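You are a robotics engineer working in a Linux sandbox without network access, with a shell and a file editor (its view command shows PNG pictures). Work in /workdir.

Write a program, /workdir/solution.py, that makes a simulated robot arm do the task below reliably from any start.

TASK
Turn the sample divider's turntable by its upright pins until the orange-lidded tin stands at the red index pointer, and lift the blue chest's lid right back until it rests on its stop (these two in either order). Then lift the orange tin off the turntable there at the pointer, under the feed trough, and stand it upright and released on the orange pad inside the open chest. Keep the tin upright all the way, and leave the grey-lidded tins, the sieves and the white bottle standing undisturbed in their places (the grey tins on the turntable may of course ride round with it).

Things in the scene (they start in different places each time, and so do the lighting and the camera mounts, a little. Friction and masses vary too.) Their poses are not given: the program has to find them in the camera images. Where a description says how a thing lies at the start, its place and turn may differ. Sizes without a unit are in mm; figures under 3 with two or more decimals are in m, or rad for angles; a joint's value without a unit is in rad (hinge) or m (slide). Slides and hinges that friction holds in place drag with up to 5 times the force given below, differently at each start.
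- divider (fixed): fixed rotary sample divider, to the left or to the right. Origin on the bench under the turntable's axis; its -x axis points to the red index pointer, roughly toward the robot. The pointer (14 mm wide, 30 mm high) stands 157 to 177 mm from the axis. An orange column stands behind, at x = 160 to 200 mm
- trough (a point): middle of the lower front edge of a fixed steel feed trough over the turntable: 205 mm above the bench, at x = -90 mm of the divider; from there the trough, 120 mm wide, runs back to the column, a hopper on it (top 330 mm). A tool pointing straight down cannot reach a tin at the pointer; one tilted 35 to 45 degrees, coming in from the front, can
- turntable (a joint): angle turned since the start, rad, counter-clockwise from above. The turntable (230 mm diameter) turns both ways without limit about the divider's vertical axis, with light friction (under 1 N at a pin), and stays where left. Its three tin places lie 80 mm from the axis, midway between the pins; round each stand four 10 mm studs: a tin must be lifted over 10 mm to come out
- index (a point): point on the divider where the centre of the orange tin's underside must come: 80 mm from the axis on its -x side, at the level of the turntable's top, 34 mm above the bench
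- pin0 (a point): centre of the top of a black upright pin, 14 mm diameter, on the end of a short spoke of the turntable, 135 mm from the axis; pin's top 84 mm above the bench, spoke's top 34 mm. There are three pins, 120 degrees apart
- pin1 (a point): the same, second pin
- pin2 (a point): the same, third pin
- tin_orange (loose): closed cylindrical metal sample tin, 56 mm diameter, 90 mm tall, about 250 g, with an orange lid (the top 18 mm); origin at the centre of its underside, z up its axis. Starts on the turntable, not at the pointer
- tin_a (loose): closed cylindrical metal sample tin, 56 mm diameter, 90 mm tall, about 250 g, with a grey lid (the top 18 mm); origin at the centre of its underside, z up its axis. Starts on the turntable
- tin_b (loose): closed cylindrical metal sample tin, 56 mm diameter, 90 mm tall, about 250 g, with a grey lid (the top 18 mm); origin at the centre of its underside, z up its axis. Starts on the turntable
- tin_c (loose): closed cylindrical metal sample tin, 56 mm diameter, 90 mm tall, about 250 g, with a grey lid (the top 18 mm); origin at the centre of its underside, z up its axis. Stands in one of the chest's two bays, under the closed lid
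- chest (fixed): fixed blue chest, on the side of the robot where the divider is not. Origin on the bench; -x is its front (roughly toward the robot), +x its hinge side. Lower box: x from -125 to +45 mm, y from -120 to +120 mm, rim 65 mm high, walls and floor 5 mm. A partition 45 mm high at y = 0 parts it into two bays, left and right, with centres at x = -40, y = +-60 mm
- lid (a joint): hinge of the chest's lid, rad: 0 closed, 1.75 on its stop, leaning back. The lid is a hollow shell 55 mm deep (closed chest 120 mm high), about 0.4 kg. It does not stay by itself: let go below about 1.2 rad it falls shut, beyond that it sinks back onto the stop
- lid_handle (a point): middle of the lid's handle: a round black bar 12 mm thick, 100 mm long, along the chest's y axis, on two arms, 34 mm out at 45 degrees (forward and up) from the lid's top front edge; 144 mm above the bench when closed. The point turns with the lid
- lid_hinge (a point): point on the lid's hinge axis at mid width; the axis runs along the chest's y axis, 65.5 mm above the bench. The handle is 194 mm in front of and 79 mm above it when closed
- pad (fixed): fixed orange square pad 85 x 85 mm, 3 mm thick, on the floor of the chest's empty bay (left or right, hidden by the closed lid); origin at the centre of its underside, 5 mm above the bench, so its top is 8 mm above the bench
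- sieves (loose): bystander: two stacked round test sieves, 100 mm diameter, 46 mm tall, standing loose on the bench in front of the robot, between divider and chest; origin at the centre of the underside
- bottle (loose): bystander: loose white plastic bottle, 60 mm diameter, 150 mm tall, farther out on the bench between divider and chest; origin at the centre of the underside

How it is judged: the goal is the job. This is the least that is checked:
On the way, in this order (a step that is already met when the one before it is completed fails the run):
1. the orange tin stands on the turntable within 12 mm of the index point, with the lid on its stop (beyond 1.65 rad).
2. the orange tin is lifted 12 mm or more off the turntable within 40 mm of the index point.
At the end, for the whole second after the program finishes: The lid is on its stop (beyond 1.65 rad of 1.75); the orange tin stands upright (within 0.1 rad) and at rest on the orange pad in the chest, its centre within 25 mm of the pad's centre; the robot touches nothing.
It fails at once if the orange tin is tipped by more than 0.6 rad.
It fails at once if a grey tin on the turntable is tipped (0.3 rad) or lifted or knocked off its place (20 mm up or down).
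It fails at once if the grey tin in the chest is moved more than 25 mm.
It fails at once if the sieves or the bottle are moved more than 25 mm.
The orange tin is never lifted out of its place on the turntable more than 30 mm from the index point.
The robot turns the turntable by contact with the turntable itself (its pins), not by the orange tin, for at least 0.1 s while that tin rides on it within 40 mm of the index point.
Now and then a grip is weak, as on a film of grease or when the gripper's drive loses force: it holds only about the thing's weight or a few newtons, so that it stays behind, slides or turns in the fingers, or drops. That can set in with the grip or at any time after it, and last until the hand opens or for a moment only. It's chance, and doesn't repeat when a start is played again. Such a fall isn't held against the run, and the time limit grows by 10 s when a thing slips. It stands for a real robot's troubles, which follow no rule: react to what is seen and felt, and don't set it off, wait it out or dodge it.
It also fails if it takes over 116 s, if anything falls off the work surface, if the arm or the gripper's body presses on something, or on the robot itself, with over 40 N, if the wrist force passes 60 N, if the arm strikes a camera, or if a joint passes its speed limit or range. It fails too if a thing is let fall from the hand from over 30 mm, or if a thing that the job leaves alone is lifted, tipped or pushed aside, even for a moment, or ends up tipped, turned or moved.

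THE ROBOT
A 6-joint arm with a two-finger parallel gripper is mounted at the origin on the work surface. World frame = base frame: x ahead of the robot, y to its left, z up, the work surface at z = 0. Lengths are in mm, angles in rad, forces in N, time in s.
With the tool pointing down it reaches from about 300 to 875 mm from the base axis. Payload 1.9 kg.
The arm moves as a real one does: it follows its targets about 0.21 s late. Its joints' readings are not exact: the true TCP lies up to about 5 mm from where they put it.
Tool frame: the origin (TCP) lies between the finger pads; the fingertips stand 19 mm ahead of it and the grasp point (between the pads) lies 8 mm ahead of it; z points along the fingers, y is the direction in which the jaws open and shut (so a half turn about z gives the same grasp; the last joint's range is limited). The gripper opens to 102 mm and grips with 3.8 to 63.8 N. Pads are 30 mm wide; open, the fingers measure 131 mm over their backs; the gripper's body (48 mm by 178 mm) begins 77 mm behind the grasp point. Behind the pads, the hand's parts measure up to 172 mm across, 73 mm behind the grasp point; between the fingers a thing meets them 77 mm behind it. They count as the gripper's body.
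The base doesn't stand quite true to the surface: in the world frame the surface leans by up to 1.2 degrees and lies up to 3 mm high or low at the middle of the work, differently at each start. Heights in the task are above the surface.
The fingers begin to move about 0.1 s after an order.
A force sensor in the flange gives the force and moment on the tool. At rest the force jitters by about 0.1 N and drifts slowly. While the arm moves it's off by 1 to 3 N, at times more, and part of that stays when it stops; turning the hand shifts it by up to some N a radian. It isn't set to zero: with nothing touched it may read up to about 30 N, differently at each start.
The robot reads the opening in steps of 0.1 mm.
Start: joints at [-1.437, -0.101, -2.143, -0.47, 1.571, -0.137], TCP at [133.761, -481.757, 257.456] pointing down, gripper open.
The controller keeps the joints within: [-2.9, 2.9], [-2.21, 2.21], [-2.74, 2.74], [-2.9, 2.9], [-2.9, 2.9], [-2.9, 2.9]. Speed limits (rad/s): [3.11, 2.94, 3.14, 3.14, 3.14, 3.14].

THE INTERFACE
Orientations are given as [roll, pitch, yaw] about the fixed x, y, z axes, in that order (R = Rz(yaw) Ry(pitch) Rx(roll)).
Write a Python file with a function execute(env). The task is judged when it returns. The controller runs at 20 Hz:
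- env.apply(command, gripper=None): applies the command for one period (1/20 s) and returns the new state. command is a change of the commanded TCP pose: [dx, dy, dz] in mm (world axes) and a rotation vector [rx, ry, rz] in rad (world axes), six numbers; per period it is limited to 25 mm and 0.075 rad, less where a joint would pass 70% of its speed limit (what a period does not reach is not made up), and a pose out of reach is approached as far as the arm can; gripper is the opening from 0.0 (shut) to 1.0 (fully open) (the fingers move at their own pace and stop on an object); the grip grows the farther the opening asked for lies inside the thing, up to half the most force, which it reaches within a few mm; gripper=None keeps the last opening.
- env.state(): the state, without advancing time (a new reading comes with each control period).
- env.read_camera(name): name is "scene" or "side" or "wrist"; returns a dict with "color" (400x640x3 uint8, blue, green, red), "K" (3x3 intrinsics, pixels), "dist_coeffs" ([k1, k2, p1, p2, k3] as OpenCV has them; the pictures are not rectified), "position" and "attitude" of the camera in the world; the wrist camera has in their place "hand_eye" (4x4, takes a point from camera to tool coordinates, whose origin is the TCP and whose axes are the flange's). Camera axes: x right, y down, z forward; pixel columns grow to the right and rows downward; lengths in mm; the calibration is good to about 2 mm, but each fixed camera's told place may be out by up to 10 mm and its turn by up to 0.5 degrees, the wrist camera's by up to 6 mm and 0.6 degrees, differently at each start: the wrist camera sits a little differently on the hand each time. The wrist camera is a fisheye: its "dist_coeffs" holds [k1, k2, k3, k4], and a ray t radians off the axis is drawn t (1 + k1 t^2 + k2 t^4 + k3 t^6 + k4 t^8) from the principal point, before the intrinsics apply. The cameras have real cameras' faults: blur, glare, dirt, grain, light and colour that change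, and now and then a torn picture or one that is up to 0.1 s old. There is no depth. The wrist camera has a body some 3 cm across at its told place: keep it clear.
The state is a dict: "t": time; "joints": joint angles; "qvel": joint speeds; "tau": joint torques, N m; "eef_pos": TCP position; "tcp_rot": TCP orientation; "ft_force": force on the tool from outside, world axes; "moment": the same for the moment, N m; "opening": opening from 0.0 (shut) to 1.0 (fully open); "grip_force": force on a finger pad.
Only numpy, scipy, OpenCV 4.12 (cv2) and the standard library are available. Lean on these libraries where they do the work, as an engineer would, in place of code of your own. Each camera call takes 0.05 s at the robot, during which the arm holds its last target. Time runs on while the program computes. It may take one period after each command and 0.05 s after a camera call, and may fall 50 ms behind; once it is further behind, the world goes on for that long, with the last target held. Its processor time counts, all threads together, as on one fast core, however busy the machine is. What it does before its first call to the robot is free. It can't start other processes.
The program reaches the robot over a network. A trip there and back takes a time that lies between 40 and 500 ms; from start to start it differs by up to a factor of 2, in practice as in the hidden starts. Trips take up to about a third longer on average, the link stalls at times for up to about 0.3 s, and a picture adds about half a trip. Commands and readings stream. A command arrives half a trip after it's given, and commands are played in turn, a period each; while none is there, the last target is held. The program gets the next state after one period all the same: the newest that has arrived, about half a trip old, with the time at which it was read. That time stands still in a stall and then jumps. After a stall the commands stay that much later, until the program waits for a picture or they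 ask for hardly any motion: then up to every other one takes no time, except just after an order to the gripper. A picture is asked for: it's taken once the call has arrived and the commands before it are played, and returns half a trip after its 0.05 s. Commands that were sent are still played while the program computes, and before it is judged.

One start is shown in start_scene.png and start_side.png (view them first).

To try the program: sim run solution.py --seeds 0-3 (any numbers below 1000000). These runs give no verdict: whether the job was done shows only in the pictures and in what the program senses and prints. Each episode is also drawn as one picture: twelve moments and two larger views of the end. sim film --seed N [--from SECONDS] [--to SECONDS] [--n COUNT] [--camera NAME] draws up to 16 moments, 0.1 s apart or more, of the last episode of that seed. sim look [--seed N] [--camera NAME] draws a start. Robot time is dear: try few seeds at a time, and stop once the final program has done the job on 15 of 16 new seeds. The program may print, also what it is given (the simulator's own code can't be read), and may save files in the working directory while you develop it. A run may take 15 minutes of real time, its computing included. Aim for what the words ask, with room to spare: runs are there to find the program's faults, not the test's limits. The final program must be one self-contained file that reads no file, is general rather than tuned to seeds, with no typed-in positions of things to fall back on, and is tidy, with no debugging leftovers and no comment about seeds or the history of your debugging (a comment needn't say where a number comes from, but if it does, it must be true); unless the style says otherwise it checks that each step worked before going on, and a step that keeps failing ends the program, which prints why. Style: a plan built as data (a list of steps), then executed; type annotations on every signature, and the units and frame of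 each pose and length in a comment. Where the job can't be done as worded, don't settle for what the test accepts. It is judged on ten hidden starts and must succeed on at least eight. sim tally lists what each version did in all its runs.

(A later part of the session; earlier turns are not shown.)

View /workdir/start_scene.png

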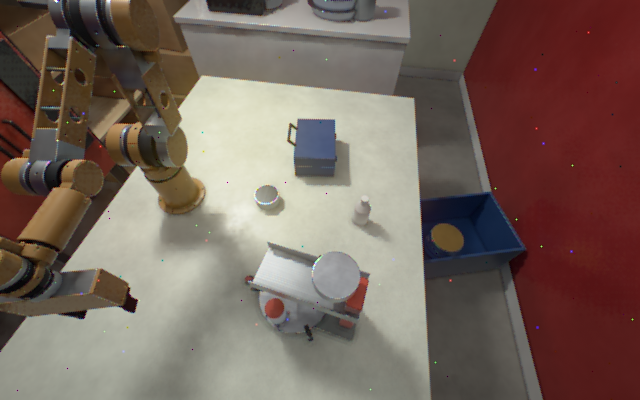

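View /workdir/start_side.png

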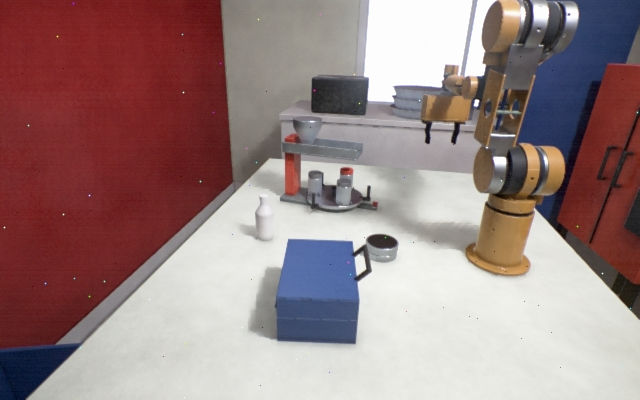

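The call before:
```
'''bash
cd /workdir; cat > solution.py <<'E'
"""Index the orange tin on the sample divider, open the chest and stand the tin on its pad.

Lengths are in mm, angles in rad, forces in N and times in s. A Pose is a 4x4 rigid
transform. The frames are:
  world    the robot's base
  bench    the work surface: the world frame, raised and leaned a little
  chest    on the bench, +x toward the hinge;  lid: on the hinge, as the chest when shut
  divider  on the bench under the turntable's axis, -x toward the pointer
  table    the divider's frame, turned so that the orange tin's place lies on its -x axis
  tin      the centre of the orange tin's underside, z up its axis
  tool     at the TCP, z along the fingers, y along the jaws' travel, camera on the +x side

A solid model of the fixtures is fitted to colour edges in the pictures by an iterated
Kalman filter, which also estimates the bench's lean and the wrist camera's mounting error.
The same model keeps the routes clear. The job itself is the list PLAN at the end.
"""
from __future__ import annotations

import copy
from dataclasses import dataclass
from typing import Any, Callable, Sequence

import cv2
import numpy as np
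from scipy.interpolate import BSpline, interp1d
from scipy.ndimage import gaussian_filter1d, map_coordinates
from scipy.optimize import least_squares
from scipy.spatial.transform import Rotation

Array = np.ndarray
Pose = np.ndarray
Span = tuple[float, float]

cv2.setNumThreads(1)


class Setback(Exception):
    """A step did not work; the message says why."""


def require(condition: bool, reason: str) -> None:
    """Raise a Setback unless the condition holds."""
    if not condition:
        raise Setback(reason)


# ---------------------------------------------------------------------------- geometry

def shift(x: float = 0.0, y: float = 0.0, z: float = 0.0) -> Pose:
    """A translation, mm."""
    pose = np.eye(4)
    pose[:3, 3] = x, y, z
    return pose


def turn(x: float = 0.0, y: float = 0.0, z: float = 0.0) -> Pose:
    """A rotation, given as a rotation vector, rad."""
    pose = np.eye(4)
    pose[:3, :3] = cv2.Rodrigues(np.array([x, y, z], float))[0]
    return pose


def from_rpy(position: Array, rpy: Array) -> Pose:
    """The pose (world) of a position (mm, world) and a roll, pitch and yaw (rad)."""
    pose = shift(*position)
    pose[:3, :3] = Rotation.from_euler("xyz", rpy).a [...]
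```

```text
[[   0.27   -0.96    0.    133.77]
 [  -0.96   -0.27    0.   -481.48]
 [  -0.     -0.     -1.    257.01]
 [   0.      0.      0.      1.  ]] (array([[-1.44, -0.1 , -2.14, -0.47,  1.57, -0.14]]), array([214.4]))
0 -1 [ 596.97  175.39   -0.13  524.21 -247.56    0.04   -1.11] 141  42  42   8 FAIL <function turn_table at 0x7f8ed766bb00> there is no clear route t 18 cpu 4.5
0 1 [ 596.97  175.39   -0.13  524.21 -247.56    0.04   -1.11] 141  42  42   8 FAIL <function turn_table at 0x7f8ed766bb00> there is no clear route t 18 cpu 4.6
1 -1 [ 505.28  336.46   -0.03  568.05 -186.4     0.17    0.92] 153  71  71  26   5  36  43  17 clr 16 zmax 99 tilt 0.013 n 115 t 39 cpu 4.6
1 1 [ 505.28  336.46   -0.03  568.05 -186.4     0.17    0.92] 153  71  71  26   5  36  43  16 clr 8 zmax 119 tilt 0.015 n 141 t 40 cpu 4.8
2 -1 [ 571.62 -252.39   -0.2   571.82  172.61   -0.16    0.98] 129  31  31  31  19  67  67  41 clr 10 zmax 122 tilt 0.016 n 136 t 38 cpu 3.8
2 1 [ 571.62 -252.39   -0.2   571.82  172.61   -0.16    0.98] 129  31  31  31  19  67  67  38 clr 11 zmax 100 tilt 0.015 n 121 t 38 cpu 2.8
3 -1 [ 549.9  -188.51   -0.13  529.75  352.73   -0.15    0.98]  88  42  70  45  45 144 144  18 clr 17 zmax 97 tilt 0.002 n 131 t 38 cpu 3.3
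3 1 [ 549.9  -188.51   -0.13  529.75  352.73   -0.15    0.98]  88  42  70  45  45 144 144  79 clr 12 zmax 100 tilt 0.016 n 132 t 38 cpu 3.0
4 -1 [ 473.91  234.54   -0.17  525.82 -238.     -0.08   -1.11]  84  10  84  26 FAIL <function turn_table at 0x7f8ed766bb00> there is no clear route t 18 cpu 3.0
4 1 [ 473.91  234.54   -0.17  525.82 -238.     -0.08   -1.11]  84  10  84  26 FAIL <function turn_table at 0x7f8ed766bb00> there is no clear route t 18 cpu 2.8
5 -1 [ 551.25 -238.39   -0.06  563.17  117.24   -0.04    0.63] 116  26  59  47  19  31  31  17 clr 16 zmax 99 tilt 0.002 n 107 t 37 cpu 3.4
5 1 [ 551.25 -238.39   -0.06  563.17  117.24   -0.04    0.63] 116  26  59  47  19  31  31  18 clr 17 zmax 97 tilt 0.002 n 93 t 36 cpu 2.7
6 -1 [ 566.66  206.2     0.13  594.31 -171.32   -0.09   -1.27] 107  13  51  94  16  54  54  42 clr 18 zmax 97 tilt 0.001 n 92 t 38 cpu 3.0
6 1 [ 566.66  206.2     0.13  594.31 -171.32   -0.09   -1.27] 107  13  51  94  16  54  54  38 clr 17 zmax 126 tilt 0.001 n 108 t 38 cpu 3.3
7 -1 [ 606.81 -210.2    -0.03  558.02  204.48    0.1    -1.3 ] 152  19  19  63  20  35  49  28 clr 17 zmax 97 tilt 0.001 n 113 t 38 cpu 2.8
7 1 [ 606.81 -210.2    -0.03  558.02  204.48    0.1    -1.3 ] 152  19  19  63  20  35  49  27 clr 18 zmax 97 tilt 0.001 n 99 t 38 cpu 2.0
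8 -1 [ 621.77  182.23    0.14  562.33 -231.09    0.14    0.7 ] 146   8   8  30   4  45  59  39 clr 12 zmax 99 tilt 0.015 n 120 t 38 cpu 3.4
8 1 [ 621.77  182.23    0.14  562.33 -231.09    0.14    0.7 ] 146   8   8  30   4  45  59  36 clr 11 zmax 116 tilt 0.016 n 134 t 38 cpu 3.2
9 -1 [ 508.98 -261.67   -0.15  439.16  321.23   -0.17    1.17]  89  43  83 FAIL <function measure_divider at 0x7f8ed766ba60> there is no clear route t 15 cpu 1.7
9 1 [ 508.98 -261.67   -0.15  439.16  321.23   -0.17    1.17]  89  43  83 FAIL <function measure_divider at 0x7f8ed766ba60> there is no clear route t 15 cpu 1.8
10 -1 [ 501.51 -277.3     0.14  566.21  236.14   -0.14    1.11] 129  56 105  36  25  91  91  25 clr 16 zmax 121 tilt 0.002 n 128 t 38 cpu 2.0
10 1 [ 501.51 -277.3     0.14  566.21  236.14   -0.14    1.11] 129  56 105  36  25  91  91  25 clr 18 zmax 96 tilt 0.002 n 113 t 38 cpu 1.8
11 -1 [ 576.53  362.68   -0.14  593.   -203.6    -0.12   -1.38] 214  12  12  99  28  63  63  51 clr 18 zmax 96 tilt 0.001 n 116 t 40 cpu 2.9
11 1 [ 576.53  362.68   -0.14  593.   -203.6    -0.12   -1.38] 214  12  12  99  28  63  63  49 clr 16 zmax 121 tilt 0.001 n 132 t 41 cpu 3.1
12 -1 [ 509.5   328.69    0.09  476.31 -297.94    0.18   -0.97] 134  54  61 FAIL <function measure_divider at 0x7f8ed766ba60> there is no clear route t 16 cpu 2.1
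12 1 [ 509.5   328.69    0.09  476.31 -297.94    0.18   -0.97] 134  54  61 FAIL <function measure_divider at 0x7f8ed766ba60> there is no clear route t 16 cpu 2.0
13 -1 [ 595.21 -269.62   -0.06  471.63  328.12   -0.18    1.09] 169  12  12 FAIL <function measure_divider at 0x7f8ed766ba60> there is no clear route t 15 cpu 1.5
13 1 [ 595.21 -269.62   -0.06  471.63  328.12   -0.18    1.09] 169  12  12 FAIL <function measure_divider at 0x7f8ed766ba60> there is no clear route t 15 cpu 1.5
14 -1 [ 634.25  177.37   -0.2   517.   -266.53   -0.02   -1.46] 184  13  13  13 FAIL <function turn_table at 0x7f8ed766bb00> there is no clear route t 18 cpu 2.6
14 1 [ 634.25  177.37   -0.2   517.   -266.53   -0.02   -1.46] 184  13  13  13 FAIL <function turn_table at 0x7f8ed766bb00> there is no clear route t 18 cpu 2.6
15 -1 [ 611.96  234.83    0.14  542.82 -225.35   -0.06   -1.34] 158   3   3  38 FAIL <function turn_table at 0x7f8ed766bb00> there is no clear route t 18 cpu 2.8
15 1 [ 611.96  234.83    0.14  542.82 -225.35   -0.06   -1.34] 158   3   3  38 FAIL <function turn_table at 0x7f8ed766bb00> there is no clear route t 18 cpu 2.8
16 -1 [ 602.44  166.18   -0.2   504.87 -235.02    0.11   -0.47] 150  44  44 FAIL <function measure_divider at 0x7f8ed766ba60> there is no clear route t 16 cpu 1.9
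16 1 [ 602.44  166.18   -0.2   504.87 -235.02    0.11   -0.47] 150  44  44 FAIL <function measure_divider at 0x7f8ed766ba60> there is no clear route t 16 cpu 1.9
17 -1 [ 514.46  338.2     0.04  580.68 -206.29    0.22   -1.88] 151  57  57  35  23  72  72  18 clr 16 zmax 102 tilt 0.006 n 117 t 40 cpu 2.2
17 1 [ 514.46  338.2     0.04  580.68 -206.29    0.22   -1.88] 151  57  57  35  23  72  72  18 clr 16 zmax 121 tilt 0.003 n 134 t 41 cpu 2.7
18 -1 [ 580.8  -265.36   -0.14  573.48  164.6    -0.17   -1.85] 147  22  22  30  29  30  66  35 clr 10 zmax 121 tilt 0.016 n 138 t 41 cpu 2.5
18 1 [ 580.8  -265.36   -0.14  573.48  164.6    -0.17   -1.85] 147  22  22  30  29  30  66  36 clr 11 zmax 101 tilt 0.016 n 122 t 40 cpu 2.5
19 -1 [ 534.88 -181.68   -0.1   534.37  348.08   -0.07    3.87]  75  27  75  50  31  52 131  52 clr 16 zmax 120 tilt 0.002 n 132 t 49 cpu 2.9
19 1 [ 534.88 -181.68   -0.1   534.37  348.08   -0.07    3.87]  75  27  75  50  31  52 131  45 clr 17 zmax 97 tilt 0.001 n 114 t 48 cpu 2.6
20 -1 [ 481.33  240.56   -0.14  521.38 -252.6    -0.04   -0.96]  88  14  88  18   7  18  18   7 clr 13 zmax 99 tilt 0.014 n 114 t 39 cpu 2.6
20 1 [ 481.33  240.56   -0.14  521.38 -252.6    -0.04   -0.96]  88  14  88  18   7  18  18   7 clr 14 zmax 121 tilt 0.015 n 129 t 39 cpu 2.5
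21 -1 [ 543.66 -238.96   -0.    580.53  111.55   -0.03   -0.44] 117  31  69  67   3  33  44  22 clr 17 zmax 120 tilt 0.001 n 109 t 35 cpu 2.1
21 1 [ 543.66 -238.96   -0.    580.53  111.55   -0.03   -0.44] 117  31  69  67   3  33  44  26 clr 18 zmax 97 tilt 0.002 n 91 t 35 cpu 2.0
22 -1 [ 570.43  199.72    0.12  609.92 -182.23   -0.07   -3.77] 109  15  50 104  64  72  72  61 clr 18 zmax 97 tilt 0.001 n 93 t 48 cpu 2.3
22 1 [ 570.43  199.72    0.12  609.92 -182.23   -0.07   -3.77] 109  15  50 104  64  72  72  56 clr 16 zmax 120 tilt 0.001 n 111 t 49 cpu 2.7
23 -1 [ 620.12 -198.71   -0.07  573.08  186.83    0.07   -3.4 ] 156   8   8  72  28  56  56  36 clr 17 zmax 97 tilt 0.001 n 110 t 50 cpu 2.9
23 1 [ 620.12 -198.71   -0.07  573.08  186.83    0.07   -3.4 ] 156   8   8  72  28  56  56  35 clr 18 zmax 97 tilt 0.001 n 97 t 49 cpu 2.8
```

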